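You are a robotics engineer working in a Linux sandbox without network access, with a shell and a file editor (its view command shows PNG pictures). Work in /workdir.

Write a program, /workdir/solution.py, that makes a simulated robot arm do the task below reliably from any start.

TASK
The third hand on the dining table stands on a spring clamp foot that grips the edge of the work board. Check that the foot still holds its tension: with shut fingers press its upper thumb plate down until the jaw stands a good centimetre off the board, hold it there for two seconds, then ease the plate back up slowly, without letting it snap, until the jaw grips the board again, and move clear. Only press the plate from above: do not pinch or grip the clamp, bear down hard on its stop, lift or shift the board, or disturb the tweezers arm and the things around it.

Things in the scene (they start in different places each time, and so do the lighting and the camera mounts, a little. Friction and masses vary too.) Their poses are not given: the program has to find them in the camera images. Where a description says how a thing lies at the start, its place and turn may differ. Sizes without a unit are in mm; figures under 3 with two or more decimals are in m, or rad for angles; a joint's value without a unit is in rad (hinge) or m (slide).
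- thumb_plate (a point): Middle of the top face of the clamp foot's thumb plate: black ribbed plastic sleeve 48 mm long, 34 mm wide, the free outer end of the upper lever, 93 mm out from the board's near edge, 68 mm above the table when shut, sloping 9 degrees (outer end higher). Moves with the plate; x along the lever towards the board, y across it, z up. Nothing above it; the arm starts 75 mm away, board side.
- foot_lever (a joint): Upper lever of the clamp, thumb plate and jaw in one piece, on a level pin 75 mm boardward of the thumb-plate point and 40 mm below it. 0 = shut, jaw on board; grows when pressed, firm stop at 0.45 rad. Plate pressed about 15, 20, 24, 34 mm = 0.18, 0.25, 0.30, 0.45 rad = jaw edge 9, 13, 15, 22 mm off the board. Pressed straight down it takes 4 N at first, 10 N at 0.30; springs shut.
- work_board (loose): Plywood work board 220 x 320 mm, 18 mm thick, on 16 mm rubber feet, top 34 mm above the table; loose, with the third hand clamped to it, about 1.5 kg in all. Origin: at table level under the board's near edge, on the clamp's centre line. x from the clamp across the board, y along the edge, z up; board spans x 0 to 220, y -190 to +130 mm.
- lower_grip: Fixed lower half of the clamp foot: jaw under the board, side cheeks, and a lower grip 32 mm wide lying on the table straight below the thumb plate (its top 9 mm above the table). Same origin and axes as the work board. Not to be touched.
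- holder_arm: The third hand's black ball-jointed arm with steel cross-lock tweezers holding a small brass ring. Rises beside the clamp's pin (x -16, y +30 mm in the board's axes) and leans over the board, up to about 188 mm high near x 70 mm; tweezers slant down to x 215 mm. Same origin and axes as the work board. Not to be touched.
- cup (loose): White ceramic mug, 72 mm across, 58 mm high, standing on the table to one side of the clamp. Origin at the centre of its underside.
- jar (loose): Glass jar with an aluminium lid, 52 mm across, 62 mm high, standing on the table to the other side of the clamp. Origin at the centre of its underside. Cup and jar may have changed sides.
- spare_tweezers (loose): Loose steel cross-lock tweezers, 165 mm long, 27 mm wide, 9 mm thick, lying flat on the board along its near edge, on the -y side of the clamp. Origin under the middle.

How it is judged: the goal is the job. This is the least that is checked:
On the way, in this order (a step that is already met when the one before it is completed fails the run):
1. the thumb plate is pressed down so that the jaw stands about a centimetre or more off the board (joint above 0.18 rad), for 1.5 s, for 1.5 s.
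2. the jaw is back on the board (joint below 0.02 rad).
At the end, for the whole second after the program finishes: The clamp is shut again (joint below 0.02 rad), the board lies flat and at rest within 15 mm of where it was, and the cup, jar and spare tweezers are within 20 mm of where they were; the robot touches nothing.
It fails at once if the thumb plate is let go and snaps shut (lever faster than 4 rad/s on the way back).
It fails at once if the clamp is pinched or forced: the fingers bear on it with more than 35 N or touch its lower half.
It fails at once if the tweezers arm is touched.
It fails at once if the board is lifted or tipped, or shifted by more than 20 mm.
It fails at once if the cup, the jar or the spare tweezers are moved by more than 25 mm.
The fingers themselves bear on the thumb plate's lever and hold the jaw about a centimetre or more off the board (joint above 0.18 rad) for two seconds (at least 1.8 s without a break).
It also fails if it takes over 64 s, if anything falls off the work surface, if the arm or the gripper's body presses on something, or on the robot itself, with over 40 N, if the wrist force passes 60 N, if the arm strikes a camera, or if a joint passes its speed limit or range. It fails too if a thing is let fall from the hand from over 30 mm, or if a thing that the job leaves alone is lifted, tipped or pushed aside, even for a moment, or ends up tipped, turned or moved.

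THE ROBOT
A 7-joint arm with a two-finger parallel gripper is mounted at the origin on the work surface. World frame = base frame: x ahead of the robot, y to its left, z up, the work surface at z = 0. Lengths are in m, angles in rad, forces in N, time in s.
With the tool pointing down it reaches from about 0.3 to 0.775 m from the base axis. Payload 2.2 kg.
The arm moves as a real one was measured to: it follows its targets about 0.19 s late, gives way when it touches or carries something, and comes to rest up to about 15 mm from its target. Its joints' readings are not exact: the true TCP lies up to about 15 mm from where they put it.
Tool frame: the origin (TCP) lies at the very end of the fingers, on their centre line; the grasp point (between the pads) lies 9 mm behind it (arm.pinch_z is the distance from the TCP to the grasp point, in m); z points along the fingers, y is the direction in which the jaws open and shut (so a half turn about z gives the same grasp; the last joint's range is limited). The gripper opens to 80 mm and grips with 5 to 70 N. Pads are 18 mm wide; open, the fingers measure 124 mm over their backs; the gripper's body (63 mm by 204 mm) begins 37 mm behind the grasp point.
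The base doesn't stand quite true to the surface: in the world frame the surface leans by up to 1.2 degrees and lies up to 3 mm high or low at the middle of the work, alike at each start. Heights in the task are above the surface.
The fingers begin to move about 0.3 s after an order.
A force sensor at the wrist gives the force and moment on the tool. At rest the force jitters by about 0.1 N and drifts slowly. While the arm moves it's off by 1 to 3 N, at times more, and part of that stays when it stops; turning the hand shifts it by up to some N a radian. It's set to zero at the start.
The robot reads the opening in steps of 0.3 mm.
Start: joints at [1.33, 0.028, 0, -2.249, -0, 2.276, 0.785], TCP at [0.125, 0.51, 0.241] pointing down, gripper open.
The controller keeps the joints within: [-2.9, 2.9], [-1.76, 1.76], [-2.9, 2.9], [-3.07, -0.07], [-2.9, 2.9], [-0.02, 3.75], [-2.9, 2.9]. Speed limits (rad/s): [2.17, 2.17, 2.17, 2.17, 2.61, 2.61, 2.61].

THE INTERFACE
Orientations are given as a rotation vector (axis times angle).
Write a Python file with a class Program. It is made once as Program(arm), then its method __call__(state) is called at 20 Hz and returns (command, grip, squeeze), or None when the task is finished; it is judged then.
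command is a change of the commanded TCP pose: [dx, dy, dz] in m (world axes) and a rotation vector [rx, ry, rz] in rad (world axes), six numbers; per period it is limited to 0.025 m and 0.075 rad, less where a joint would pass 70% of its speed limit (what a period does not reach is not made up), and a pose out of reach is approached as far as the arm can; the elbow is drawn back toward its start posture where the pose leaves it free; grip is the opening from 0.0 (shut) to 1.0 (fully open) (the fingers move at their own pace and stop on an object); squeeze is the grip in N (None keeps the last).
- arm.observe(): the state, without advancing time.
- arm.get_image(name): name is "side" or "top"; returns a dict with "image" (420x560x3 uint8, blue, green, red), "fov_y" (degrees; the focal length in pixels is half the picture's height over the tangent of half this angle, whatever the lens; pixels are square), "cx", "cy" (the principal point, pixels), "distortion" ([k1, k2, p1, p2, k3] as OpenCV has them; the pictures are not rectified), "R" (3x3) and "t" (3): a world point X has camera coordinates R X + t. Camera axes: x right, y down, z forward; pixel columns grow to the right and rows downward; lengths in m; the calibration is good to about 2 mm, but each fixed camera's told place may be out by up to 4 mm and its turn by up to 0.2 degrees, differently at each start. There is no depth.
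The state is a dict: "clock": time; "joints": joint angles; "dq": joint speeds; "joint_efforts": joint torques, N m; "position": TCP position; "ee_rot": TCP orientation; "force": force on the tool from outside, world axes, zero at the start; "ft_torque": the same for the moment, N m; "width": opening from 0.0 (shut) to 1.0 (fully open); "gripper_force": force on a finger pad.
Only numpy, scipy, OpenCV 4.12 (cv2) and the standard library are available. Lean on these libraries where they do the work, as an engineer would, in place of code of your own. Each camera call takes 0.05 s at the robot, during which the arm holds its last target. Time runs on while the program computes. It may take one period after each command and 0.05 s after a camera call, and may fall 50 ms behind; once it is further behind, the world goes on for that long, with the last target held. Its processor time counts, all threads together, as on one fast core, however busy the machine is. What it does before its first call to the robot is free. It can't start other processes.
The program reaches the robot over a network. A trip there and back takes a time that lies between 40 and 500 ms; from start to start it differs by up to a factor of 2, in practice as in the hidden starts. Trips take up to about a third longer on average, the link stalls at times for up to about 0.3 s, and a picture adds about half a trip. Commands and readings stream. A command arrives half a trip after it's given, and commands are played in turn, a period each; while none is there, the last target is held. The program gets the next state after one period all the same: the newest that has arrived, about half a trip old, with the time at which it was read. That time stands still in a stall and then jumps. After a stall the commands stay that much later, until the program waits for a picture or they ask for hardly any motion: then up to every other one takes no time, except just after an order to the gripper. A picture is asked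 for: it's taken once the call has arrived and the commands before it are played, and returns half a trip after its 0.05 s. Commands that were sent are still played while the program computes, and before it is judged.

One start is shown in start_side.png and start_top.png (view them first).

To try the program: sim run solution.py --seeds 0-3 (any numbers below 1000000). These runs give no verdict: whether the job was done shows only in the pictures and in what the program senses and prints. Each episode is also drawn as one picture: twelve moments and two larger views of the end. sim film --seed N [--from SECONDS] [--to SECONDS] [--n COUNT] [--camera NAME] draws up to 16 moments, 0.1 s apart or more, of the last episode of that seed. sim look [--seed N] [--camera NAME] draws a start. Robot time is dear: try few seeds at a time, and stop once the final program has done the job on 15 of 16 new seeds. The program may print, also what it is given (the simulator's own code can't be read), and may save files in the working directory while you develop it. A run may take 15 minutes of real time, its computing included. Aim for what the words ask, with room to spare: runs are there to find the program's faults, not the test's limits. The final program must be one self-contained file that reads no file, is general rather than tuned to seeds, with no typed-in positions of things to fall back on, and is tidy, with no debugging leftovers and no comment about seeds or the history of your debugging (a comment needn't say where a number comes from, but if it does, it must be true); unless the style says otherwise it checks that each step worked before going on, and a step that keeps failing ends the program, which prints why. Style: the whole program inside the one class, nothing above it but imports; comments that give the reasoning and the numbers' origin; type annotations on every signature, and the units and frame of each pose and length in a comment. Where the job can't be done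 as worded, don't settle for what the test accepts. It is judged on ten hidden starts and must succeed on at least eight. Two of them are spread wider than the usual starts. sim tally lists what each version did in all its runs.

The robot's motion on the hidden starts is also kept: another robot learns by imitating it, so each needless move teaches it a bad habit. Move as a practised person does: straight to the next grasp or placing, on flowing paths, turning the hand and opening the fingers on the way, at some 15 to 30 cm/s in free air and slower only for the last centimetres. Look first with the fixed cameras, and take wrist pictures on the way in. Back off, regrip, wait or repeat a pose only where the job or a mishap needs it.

View /workdir/start_side.png

View /workdir/start_top.png

```bash
cd /workdir; ls -la; sim --help; sim run --help; sim look --help; sim film --help; python3 --version; nproc
```

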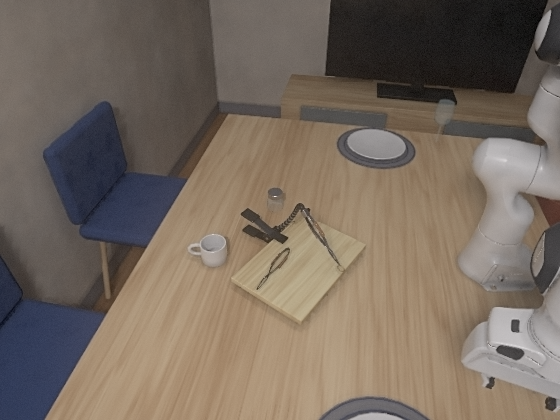

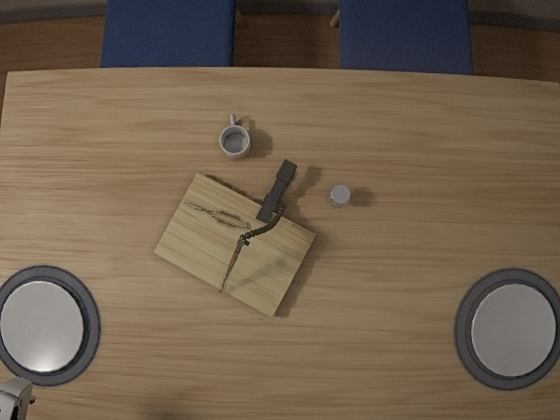

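```text
total 584
drwxr-xr-x  3 agent agent   4096 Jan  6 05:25 .
drwxr-xr-x 23 root  root    4096 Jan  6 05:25 ..
drwxr-xr-x  2 agent agent   4096 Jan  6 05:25 pics
-rw-r--r--  1 agent agent 297182 Jan  1  1970 start_side.png
-rw-r--r--  1 agent agent 285656 Jan  1  1970 start_top.png
usage: sim [-h] {run,look,film,tally} ...

positional arguments:
  {run,look,film,tally}

options:
  -h, --help            show this help message and exit
usage: sim run [-h] [--seeds SEEDS] [--film] program

positional arguments:
  program

options:
  -h, --help     show this help message and exit
  --seeds SEEDS
  --film
usage: sim look [-h] [--seed SEED] [--camera CAMERA]

options:
  -h, --help       show this help message and exit
  --seed SEED
  --camera CAMERA
usage: sim film [-h] [--seed SEED] [--from START] [--to STOP] [--n N]
                [--camera CAMERA]

options:
  -h, --help       show this help message and exit
  --seed SEED
  --from START
  --to STOP
  --n N
  --camera CAMERA
Python 3.13.15
4
```

```bash
cd /workdir; ls pics; for s in 0 1; do sim look --seed $s; done; ls -la . pics; cat > probe.py <<'E'
import numpy as np, cv2, pickle, time
class Program:
    def __init__(s, arm):
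        s.arm=arm
        print([a for a in dir(arm) if not a.startswith('_')], arm.pinch_z)
    def __call__(s, st):
        d={n:s.arm.get_image(n) for n in ('top','side')}
        d['st']=st; d['st2']=s.arm.observe()
        print(st, d['st2']['clock'])
        for n in ('top','side'): print({k:v for k,v in d[n].items() if k!='image'})
        pickle.dump(d,open('data/%d.pkl'%time.time_ns(),'wb'))
        return None
E
mkdir -p data; sim run probe.py --seeds 0-1; ls data pics; sim tally
```

```text
picture: /workdir/pics/look_1.png
picture: /workdir/pics/look_2.png
.:
total 584
drwxr-xr-x  3 agent agent   4096 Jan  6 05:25 .
drwxr-xr-x 23 root  root    4096 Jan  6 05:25 ..
drwxr-xr-x  2 agent agent   4096 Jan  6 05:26 pics
-rw-r--r--  1 agent agent 297182 Jan  1  1970 start_side.png
-rw-r--r--  1 agent agent 285656 Jan  1  1970 start_top.png

pics:
total 616
drwxr-xr-x 2 agent agent   4096 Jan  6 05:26 .
drwxr-xr-x 3 agent agent   4096 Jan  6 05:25 ..
-rw-r--r-- 1 agent agent 299715 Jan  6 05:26 look_1.png
-rw-r--r-- 1 agent agent 315570 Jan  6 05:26 look_2.png
seed 0: ran (2.12 s)
  peaks (forces smoothed over 0.04 s; joint_speed as a share of its limit): {'wrist_N': 0.04, 'joint_speed': 0.0}
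  printed:
    ['PlanningError', 'get_image', 'observe', 'pinch_z'] 0.0088
    {'clock': 0.0, 'joints': array([ 1.32989683e+00,  2.65922327e-02, -1.37064174e-03, -2.24814669e+00,
           -1.72482369e-07,  2.27646299e+00,  7.85406640e-01]), 'dq': array([-2.83841464e-03, -5.97219187e-04, -2.60520311e-03, -8.93814315e-05,
            1.31627175e-03,  4.26489741e-03,  3.78197561e-04]), 'joint_efforts': array([ -0.16988531, -28.91400979,  -0.05138517,  20.64156813,
             0.46768278,   2.19936281,  -0.05601661]), 'position': array([0.12604271, 0.51002521, 0.24200058]), 'ee_rot': array([-2.47279377e+00, -1.93607708e+00, -2.16704899e-03]), 'force': array([0., 0., 0.]), 'ft_torque': array([-0.00190081, -0.00122952, -0.00285913]), 'gripper_force': 0.0, 'width': 0.9994285714285716} 0.7083
    {'fov_y': 45.214743074722016, 'cx': 273.4858127264149, 'cy': 212.69344912775273, 'distortion': array([-0.18147049,  0.        ,  0.        ,  0.        ,  0.        ]), 'R': array([[-0.00591692, -0.99998004, -0.00221704],
           [-0.99466985,  0.00611371, -0.10292967],
           [ 0.10294117,  0.0015962 , -0.99468617]]), 't': array([-0.00607887,  0.57387731,  1.15193442])}
    {'fov_y': 54.62518653575642, 'cx': 279.42844507216313, 'cy': 212.49385511021117, 'distortion': array([-0.05723453,  0.        ,  0.        ,  0.        ,  0.        ]), 'R': array([[-0.98421285, -0.17527773,  0.02455165],
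           [-0.13319914,  0.64219685, -0.75487827],
           [ 0.11654635, -0.74623115, -0.65540523]]), 't': array([0.55952904, 0.13404021, 1.11658164])}
seed 1: ran (1.96 s)
  peaks (forces smoothed over 0.04 s; joint_speed as a share of its limit): {'wrist_N': 0.04, 'joint_speed': 0.0}
  printed:
    ['PlanningError', 'get_image', 'observe', 'pinch_z'] 0.0088
    {'clock': 0.0, 'joints': array([ 1.32990091e+00,  2.65959683e-02, -1.37632633e-03, -2.24815075e+00,
            9.78986521e-07,  2.27647377e+00,  7.85398583e-01]), 'dq': array([-0.00242355,  0.00045639,  0.00280754,  0.00236495,  0.0016724 ,
            0.00211142,  0.001191  ]), 'joint_efforts': array([ -0.16871161, -28.90527639,  -0.04718671,  20.65196425,
             0.47546237,   2.20271704,  -0.05615335]), 'position': array([0.12604351, 0.5100254 , 0.24199781]), 'ee_rot': array([-2.47278636e+00, -1.93608265e+00, -2.17005286e-03]), 'force': array([0., 0., 0.]), 'ft_torque': array([ 0.00282141, -0.00645526,  0.00190986]), 'gripper_force': 0.0, 'width': 0.9994285714285716} 0.5417
    {'fov_y': 45.214743074722016, 'cx': 273.4858127264149, 'cy': 212.69344912775273, 'distortion': array([-0.18147049,  0.        ,  0.        ,  0.        ,  0.        ]), 'R': array([[-0.02048981, -0.99977791, -0.00492987],
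           [-0.9936049 ,  0.02091043, -0.11095975],
           [ 0.11103819,  0.0026248 , -0.99381267]]), 't': array([0.01297061, 0.57009196, 1.17231796])}
    {'fov_y': 54.62518653575642, 'cx': 279.42844507216313, 'cy': 212.49385511021117, 'distortion': array([-0.05723453,  0.        ,  0.        ,  0.        ,  0.        ]), 'R': array([[-0.9894611 , -0.14463271, -0.00693571],
           [-0.09049054,  0.65503688, -0.75015875],
           [ 0.11304063, -0.74162529, -0.66122141]]), 't': array([0.56330221, 0.10233355, 1.14018419])}
2 run
data:
1799213184754688484.pkl
1799213184851505939.pkl

pics:
look_1.png
look_2.png
version 1, probe.py: 2 runs, on seeds 0-1; peak wrist force 0 N, highest fall 0 mm, largest shift of a thing to be left alone 0 mm
The program as it stands hasn't run.
```

```bash
cd /workdir; cat > v.py <<'E'
import pickle,glob,cv2,numpy as np
rows=[]
for f in sorted(glob.glob('data/*.pkl')):
    d=pickle.load(open(f,'rb'))
    rows.append(np.hstack([cv2.resize(d['top']['image'][90:330,130:400],None,fx=3,fy=3,interpolation=cv2.INTER_CUBIC),cv2.resize(d['side']['image'][120:360,130:400],None,fx=3,fy=3,interpolation=cv2.INTER_CUBIC)]))
    for n in('top','side'): print(-d[n]['R'].T@d[n]['t'])
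cv2.imwrite('v.png',np.vstack(rows))
E
python3 v.py
```

View /workdir/v.png

View /workdir/pics/look_2.png

```text
[ 0.43653987 -0.00203024  1.22838565]
[0.4377387 0.8600291 0.8345875]
[ 0.45220101 -0.01142599  1.20486876]
[0.4384162  0.84522078 0.81926013]
```

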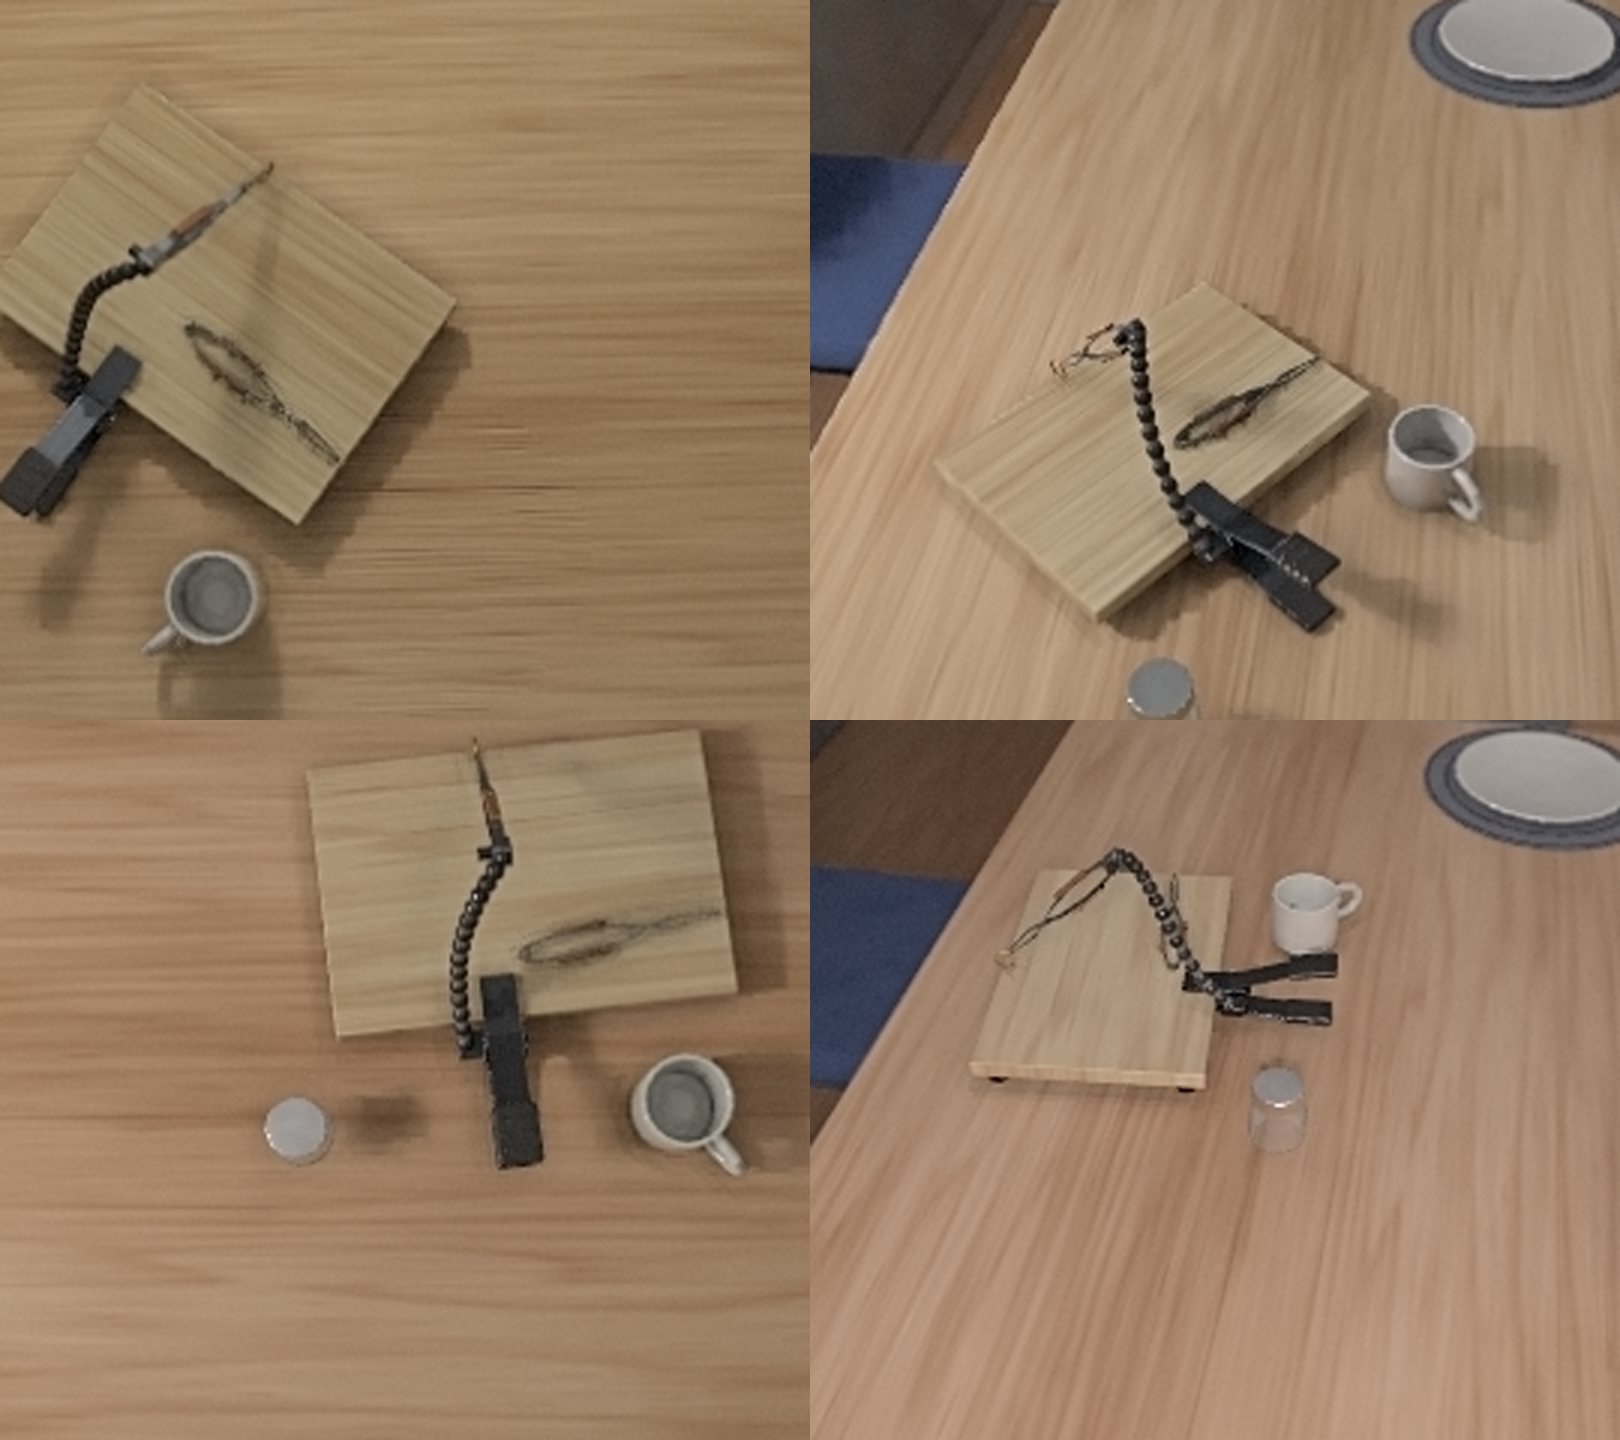

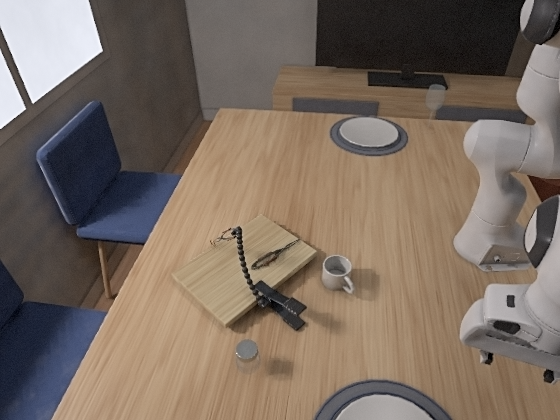

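```bash
cd /workdir; mkdir -p looks; time (for s in $(seq 0 23); do for c in top side; do p=$(sim look --seed $s --camera $c | sed 's/picture: //'); mv $p looks/${c}_$s.png; done; done); python3 -c "
import cv2,numpy as np
for c in('top','side'):
    im=[cv2.imread(f'looks/{c}_{s}.png') for s in range(24)]
    print(im[0].shape)
    im=[cv2.resize(i,None,fx=.7,fy=.7,interpolation=cv2.INTER_AREA) for i in im]
    cv2.imwrite(c+'.png',np.vstack([np.hstack(im[r*4:r*4+4]) for r in range(6)]))
"
```

View /workdir/top.png

View /workdir/side.png

```text
(420, 560, 3)
(420, 560, 3)

real	1m6.577s
user	0m1.392s
sys	0m0.408s
```

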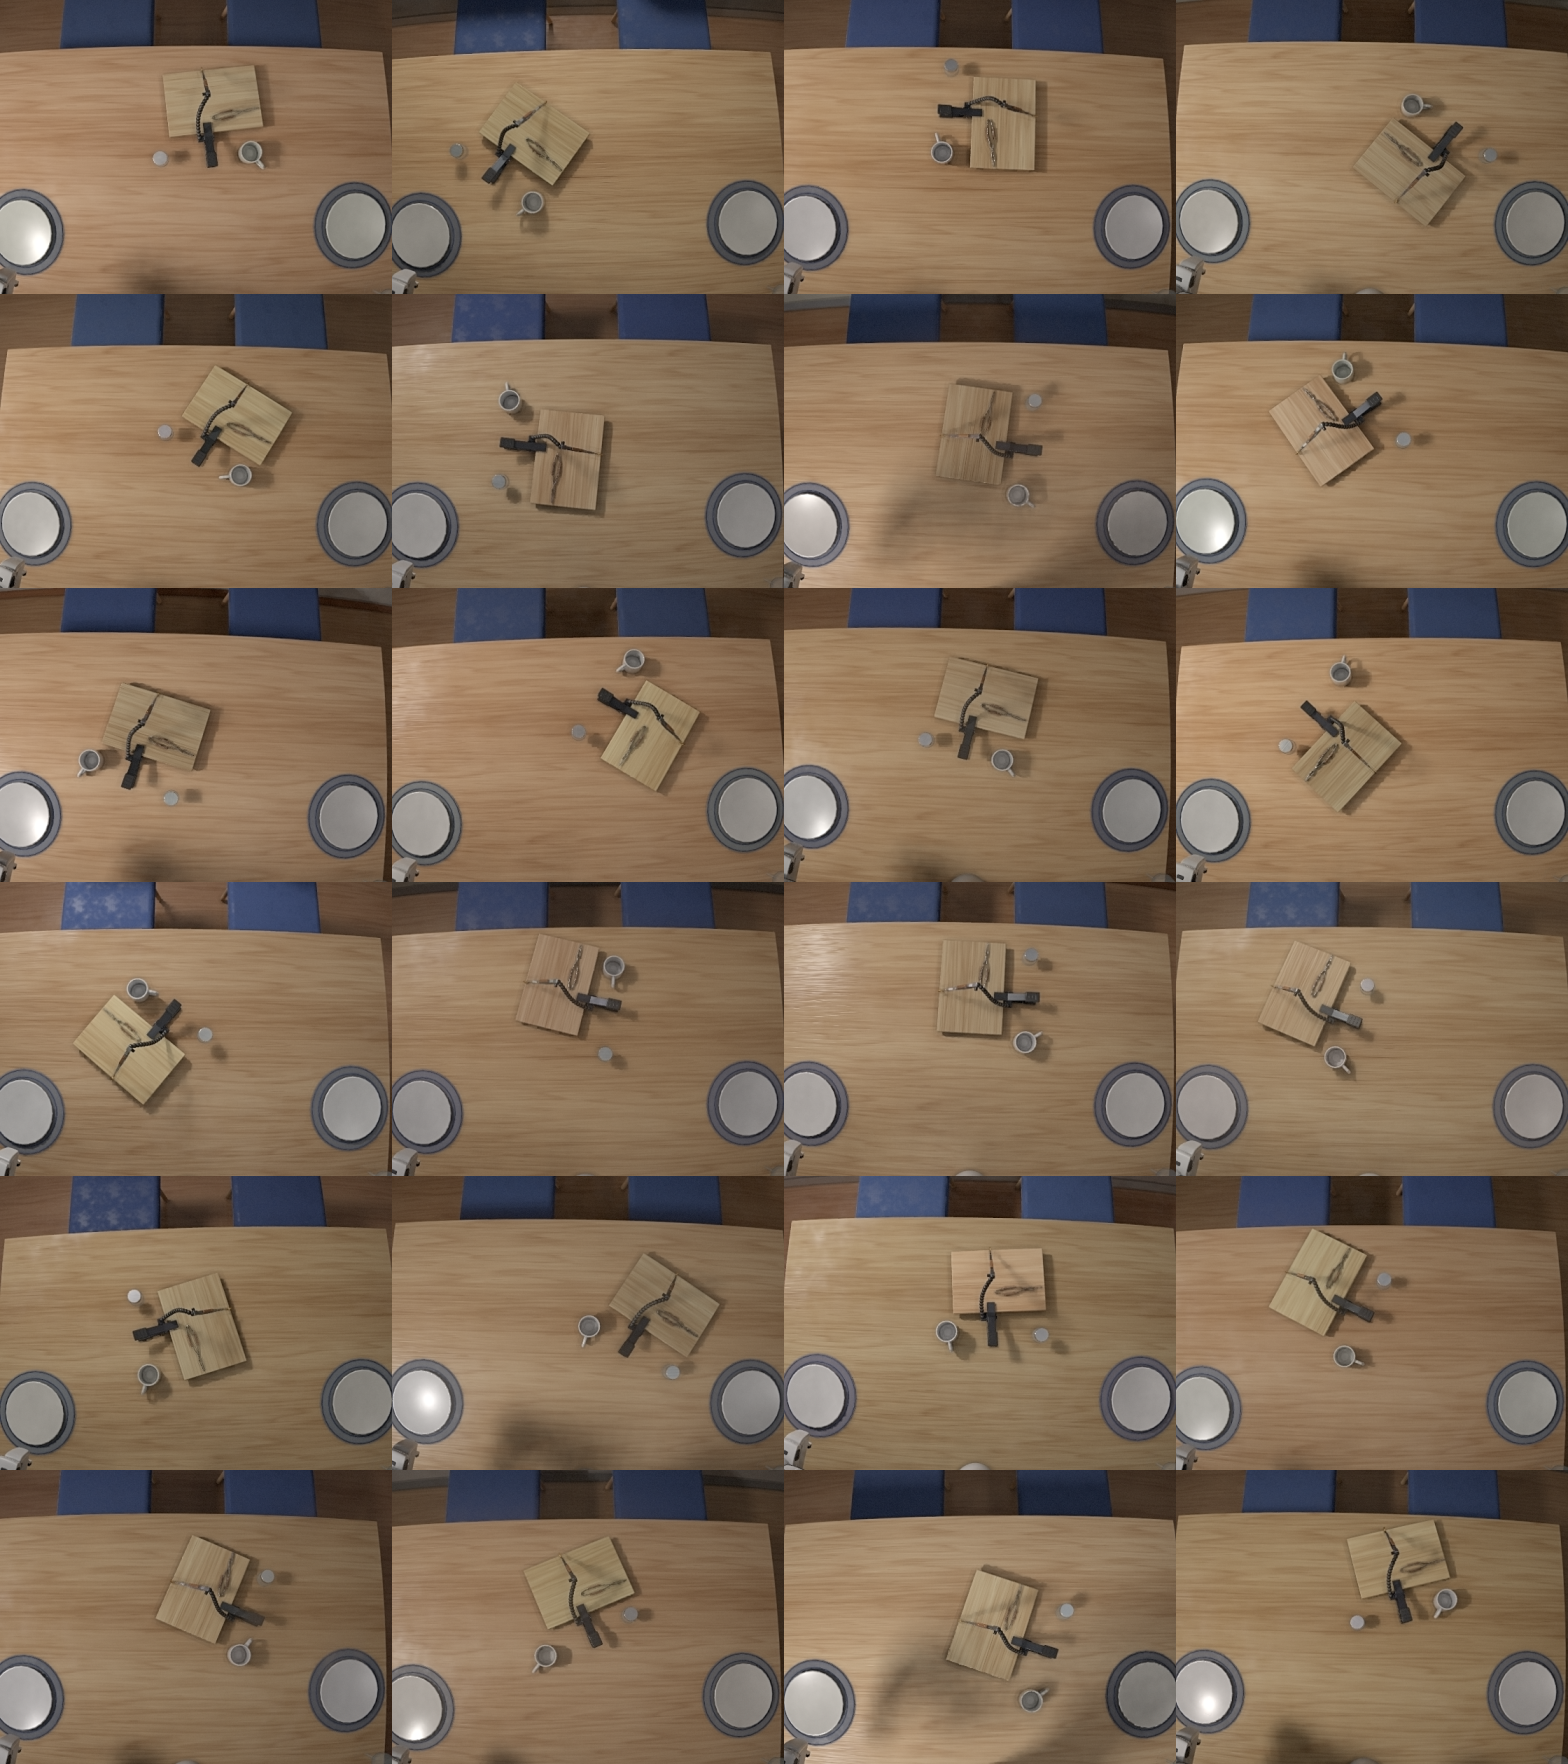

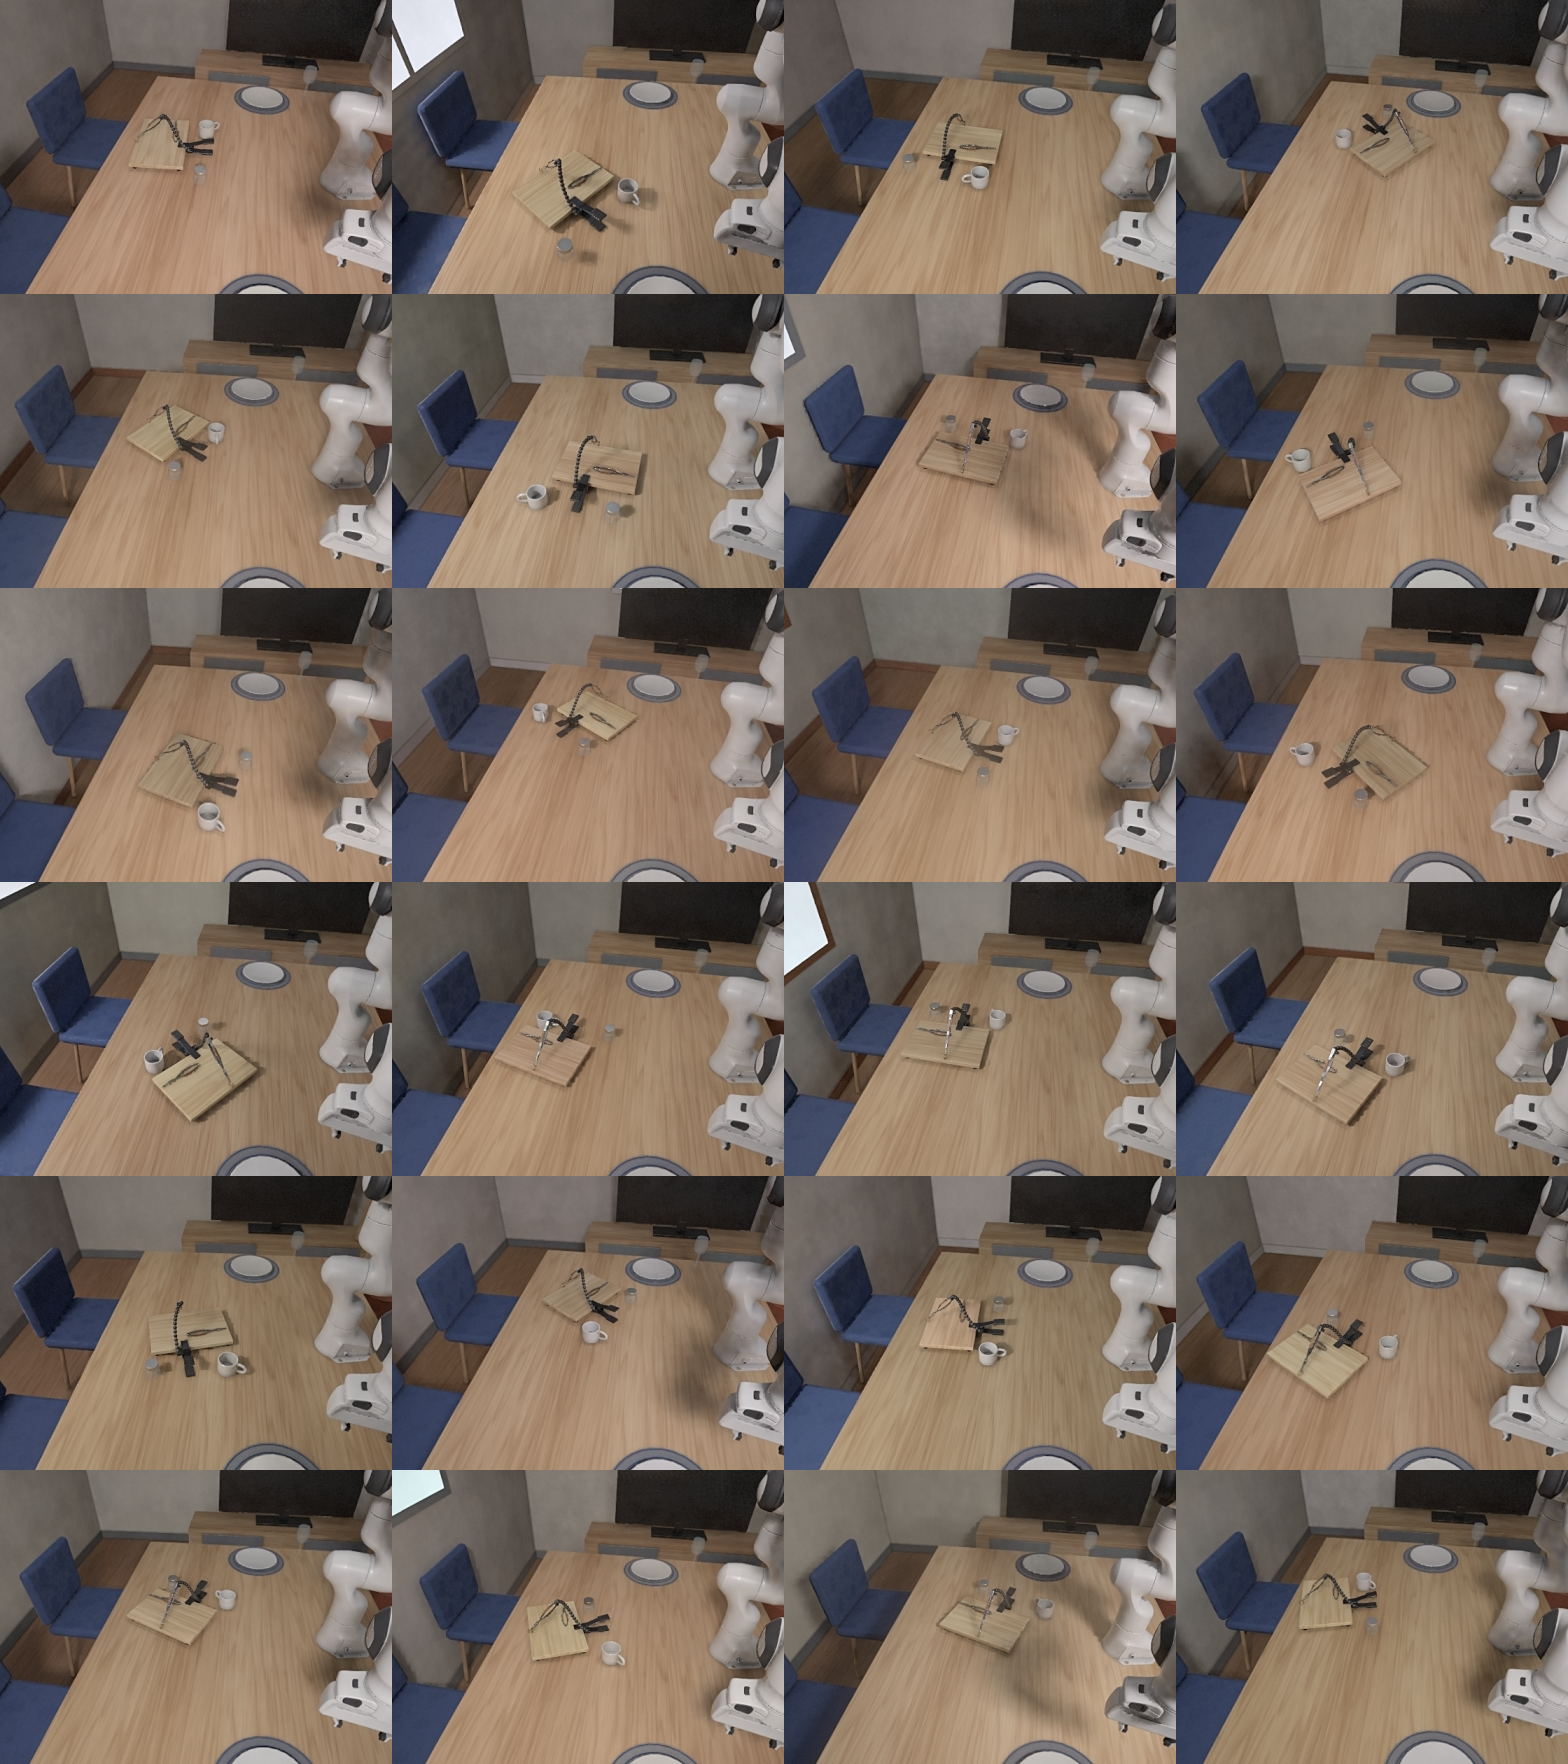

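```bash
cd /workdir; python3 -c "
import cv2,numpy as np
def crop(c,s,x,y,w=45):
    i=cv2.imread(f'looks/{c}_{s}.png')[y-w:y+w,x-w:x+w]
    i=(255*(i/255.)**.7).astype('uint8')
    return cv2.resize(i,(540,540),interpolation=cv2.INTER_CUBIC)
a=[crop('side',0,275,205),crop('side',8,305,275),crop('side',18,285,210),crop('side',1,275,300),crop('side',11,245,260),crop('side',12,275,235),crop('top',0,298,200),crop('top',15,230,190),crop('top',2,255,158)]
cv2.imwrite('v.png',np.vstack([np.hstack(a[i:i+3]) for i in (0,3,6)]))
"
```

View /workdir/v.png

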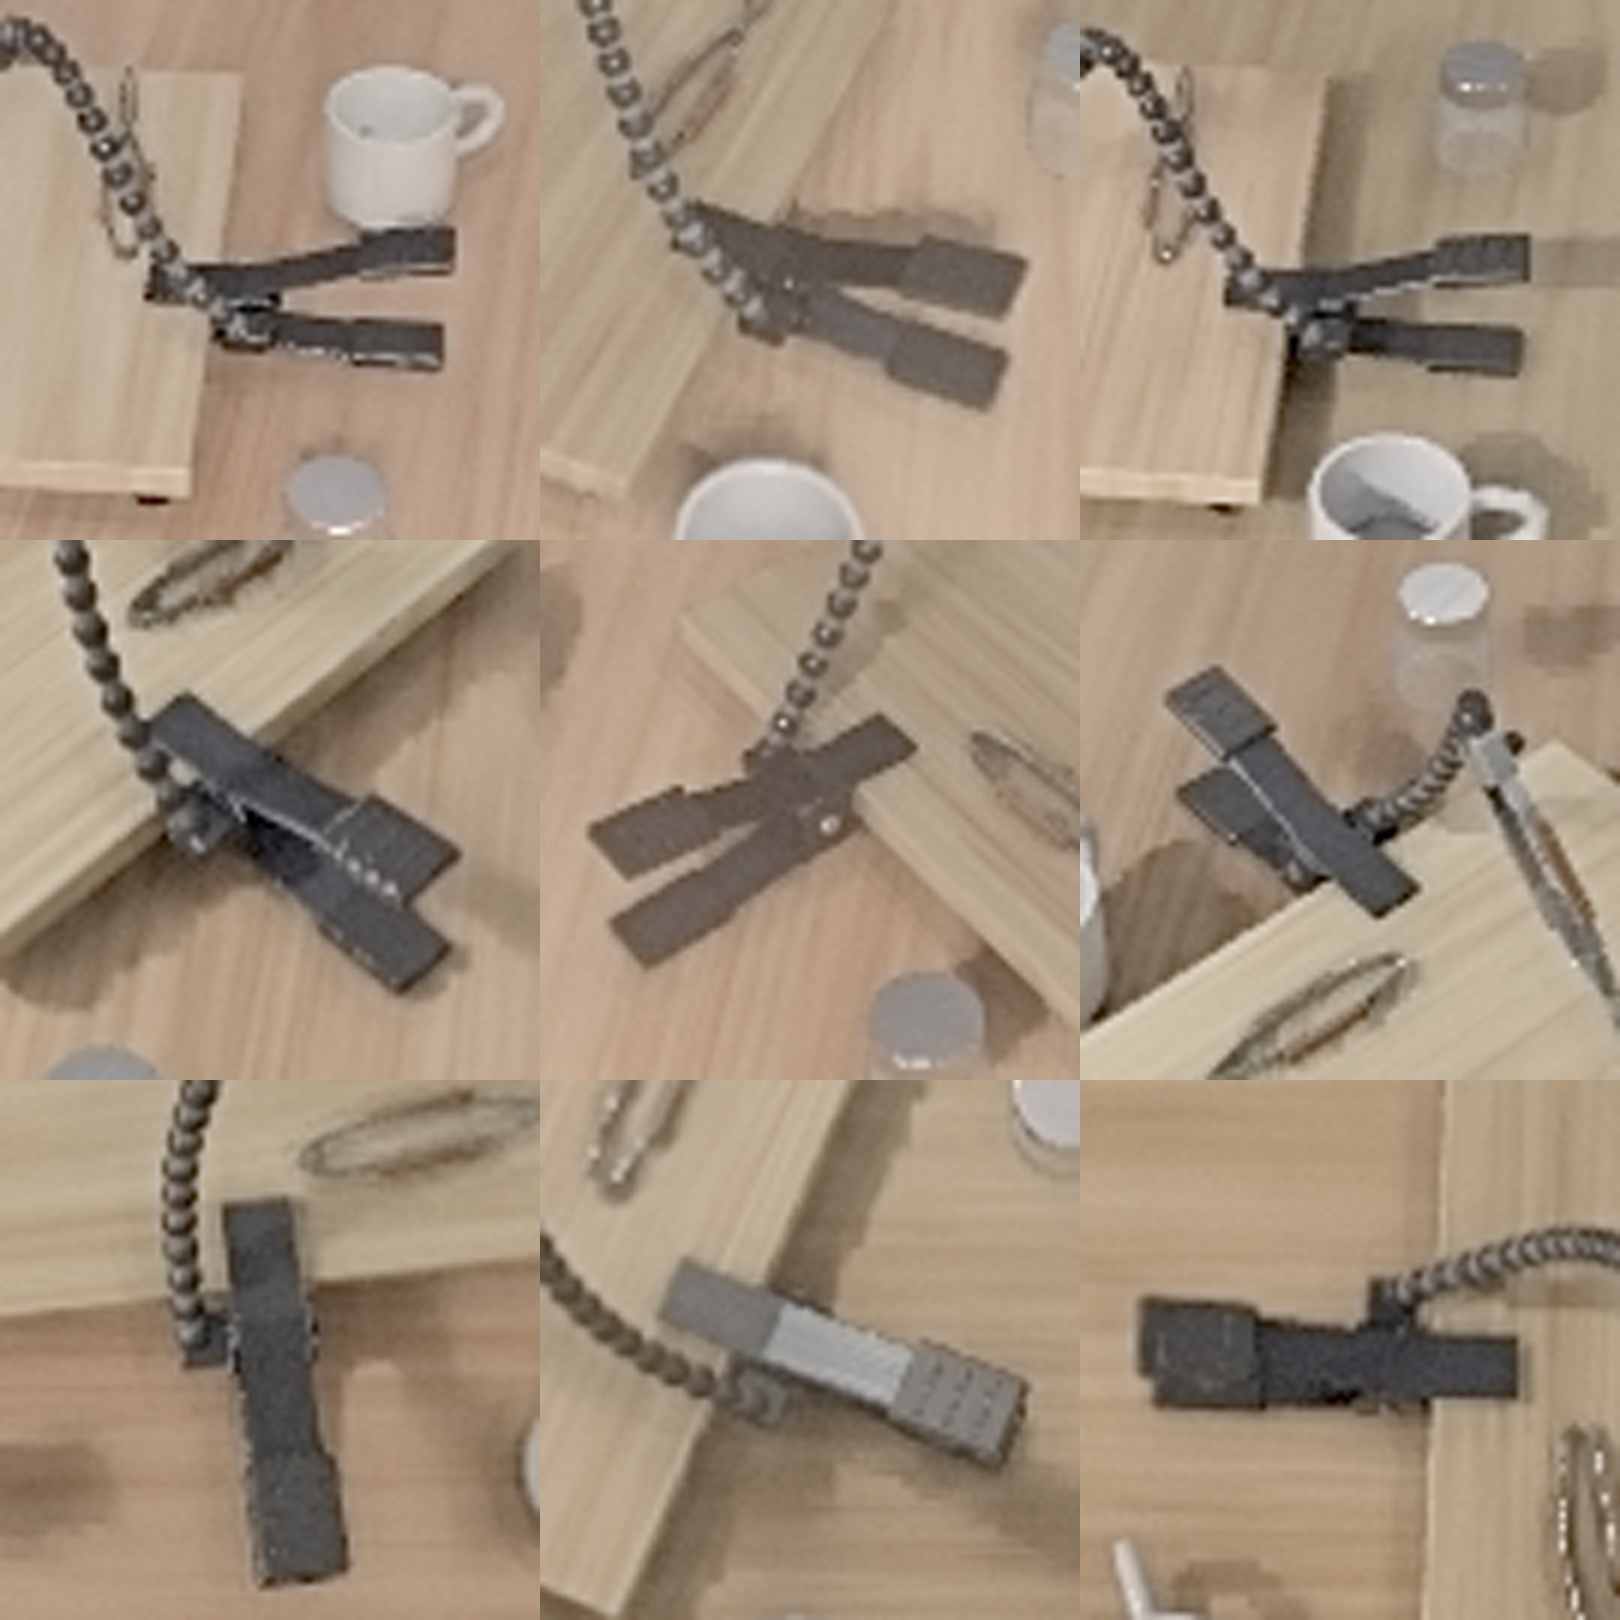

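```bash
cd /workdir; rm data/*; cat > probe.py <<'E'
import numpy as np, cv2, pickle, time
class Program:
    def __init__(s, arm):
        s.arm=arm
    def __call__(s, st):
        d={n:s.arm.get_image(n) for n in ('top','side')}
        d['st']=st
        f='data/%d.pkl'%time.time_ns()
        print(f, s.arm.observe()['clock'])
        pickle.dump(d,open(f,'wb'))
        return None
E
cat > ren.py <<'E'
import sys,re,os
t=sys.stdin.read(); print(t)
for s,f,d in re.findall(r'seed (\d+):(?:(?!\nseed ).)*?((data|runs)/\d+\.pkl)',t,re.S):
    os.rename(f,f'{d}/s{int(s):03d}{sys.argv[1] if len(sys.argv)>1 else ""}.pkl')
E
sim run probe.py --seeds 0,1,3,6,8,11,12,15 | python3 ren.py | grep data; ls data
python3 -c "
import cv2,numpy as np
o=[]
for s in (1,6,8,11,15,22):
  r=[]
  for c in('top','side'):
    i=cv2.imread(f'looks/{c}_{s}.png').astype('f4')[60:360,100:430]
    b,g,rr=cv2.split(i)
    for f in ((rr-b)*3+40,(rr-b)/(rr+20)*500+40):
        r.append(np.clip(f,0,255))
  o.append(np.hstack(r))
cv2.imwrite('v.png',np.vstack(o))
"
```

View /workdir/v.png

```text
    data/1799213325646978527.pkl 0.7083
    data/1799213325648208566.pkl 0.5417
    data/1799213327930952690.pkl 0.8
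    data/1799213327707429284.pkl 0.6917
    data/1799213328478994368.pkl 0.7833
    data/1799213328641786618.pkl 0.8333
    data/1799213330325457448.pkl 0.6917
    data/1799213330588535442.pkl 0.8333
s000.pkl
s001.pkl
s003.pkl
s006.pkl
s008.pkl
s011.pkl
s012.pkl
s015.pkl
[ WARN:0@0.095] global loadsave.cpp:1063 imwrite_ Unsupported depth image for selected encoder is fallbacked to CV_8U.
```

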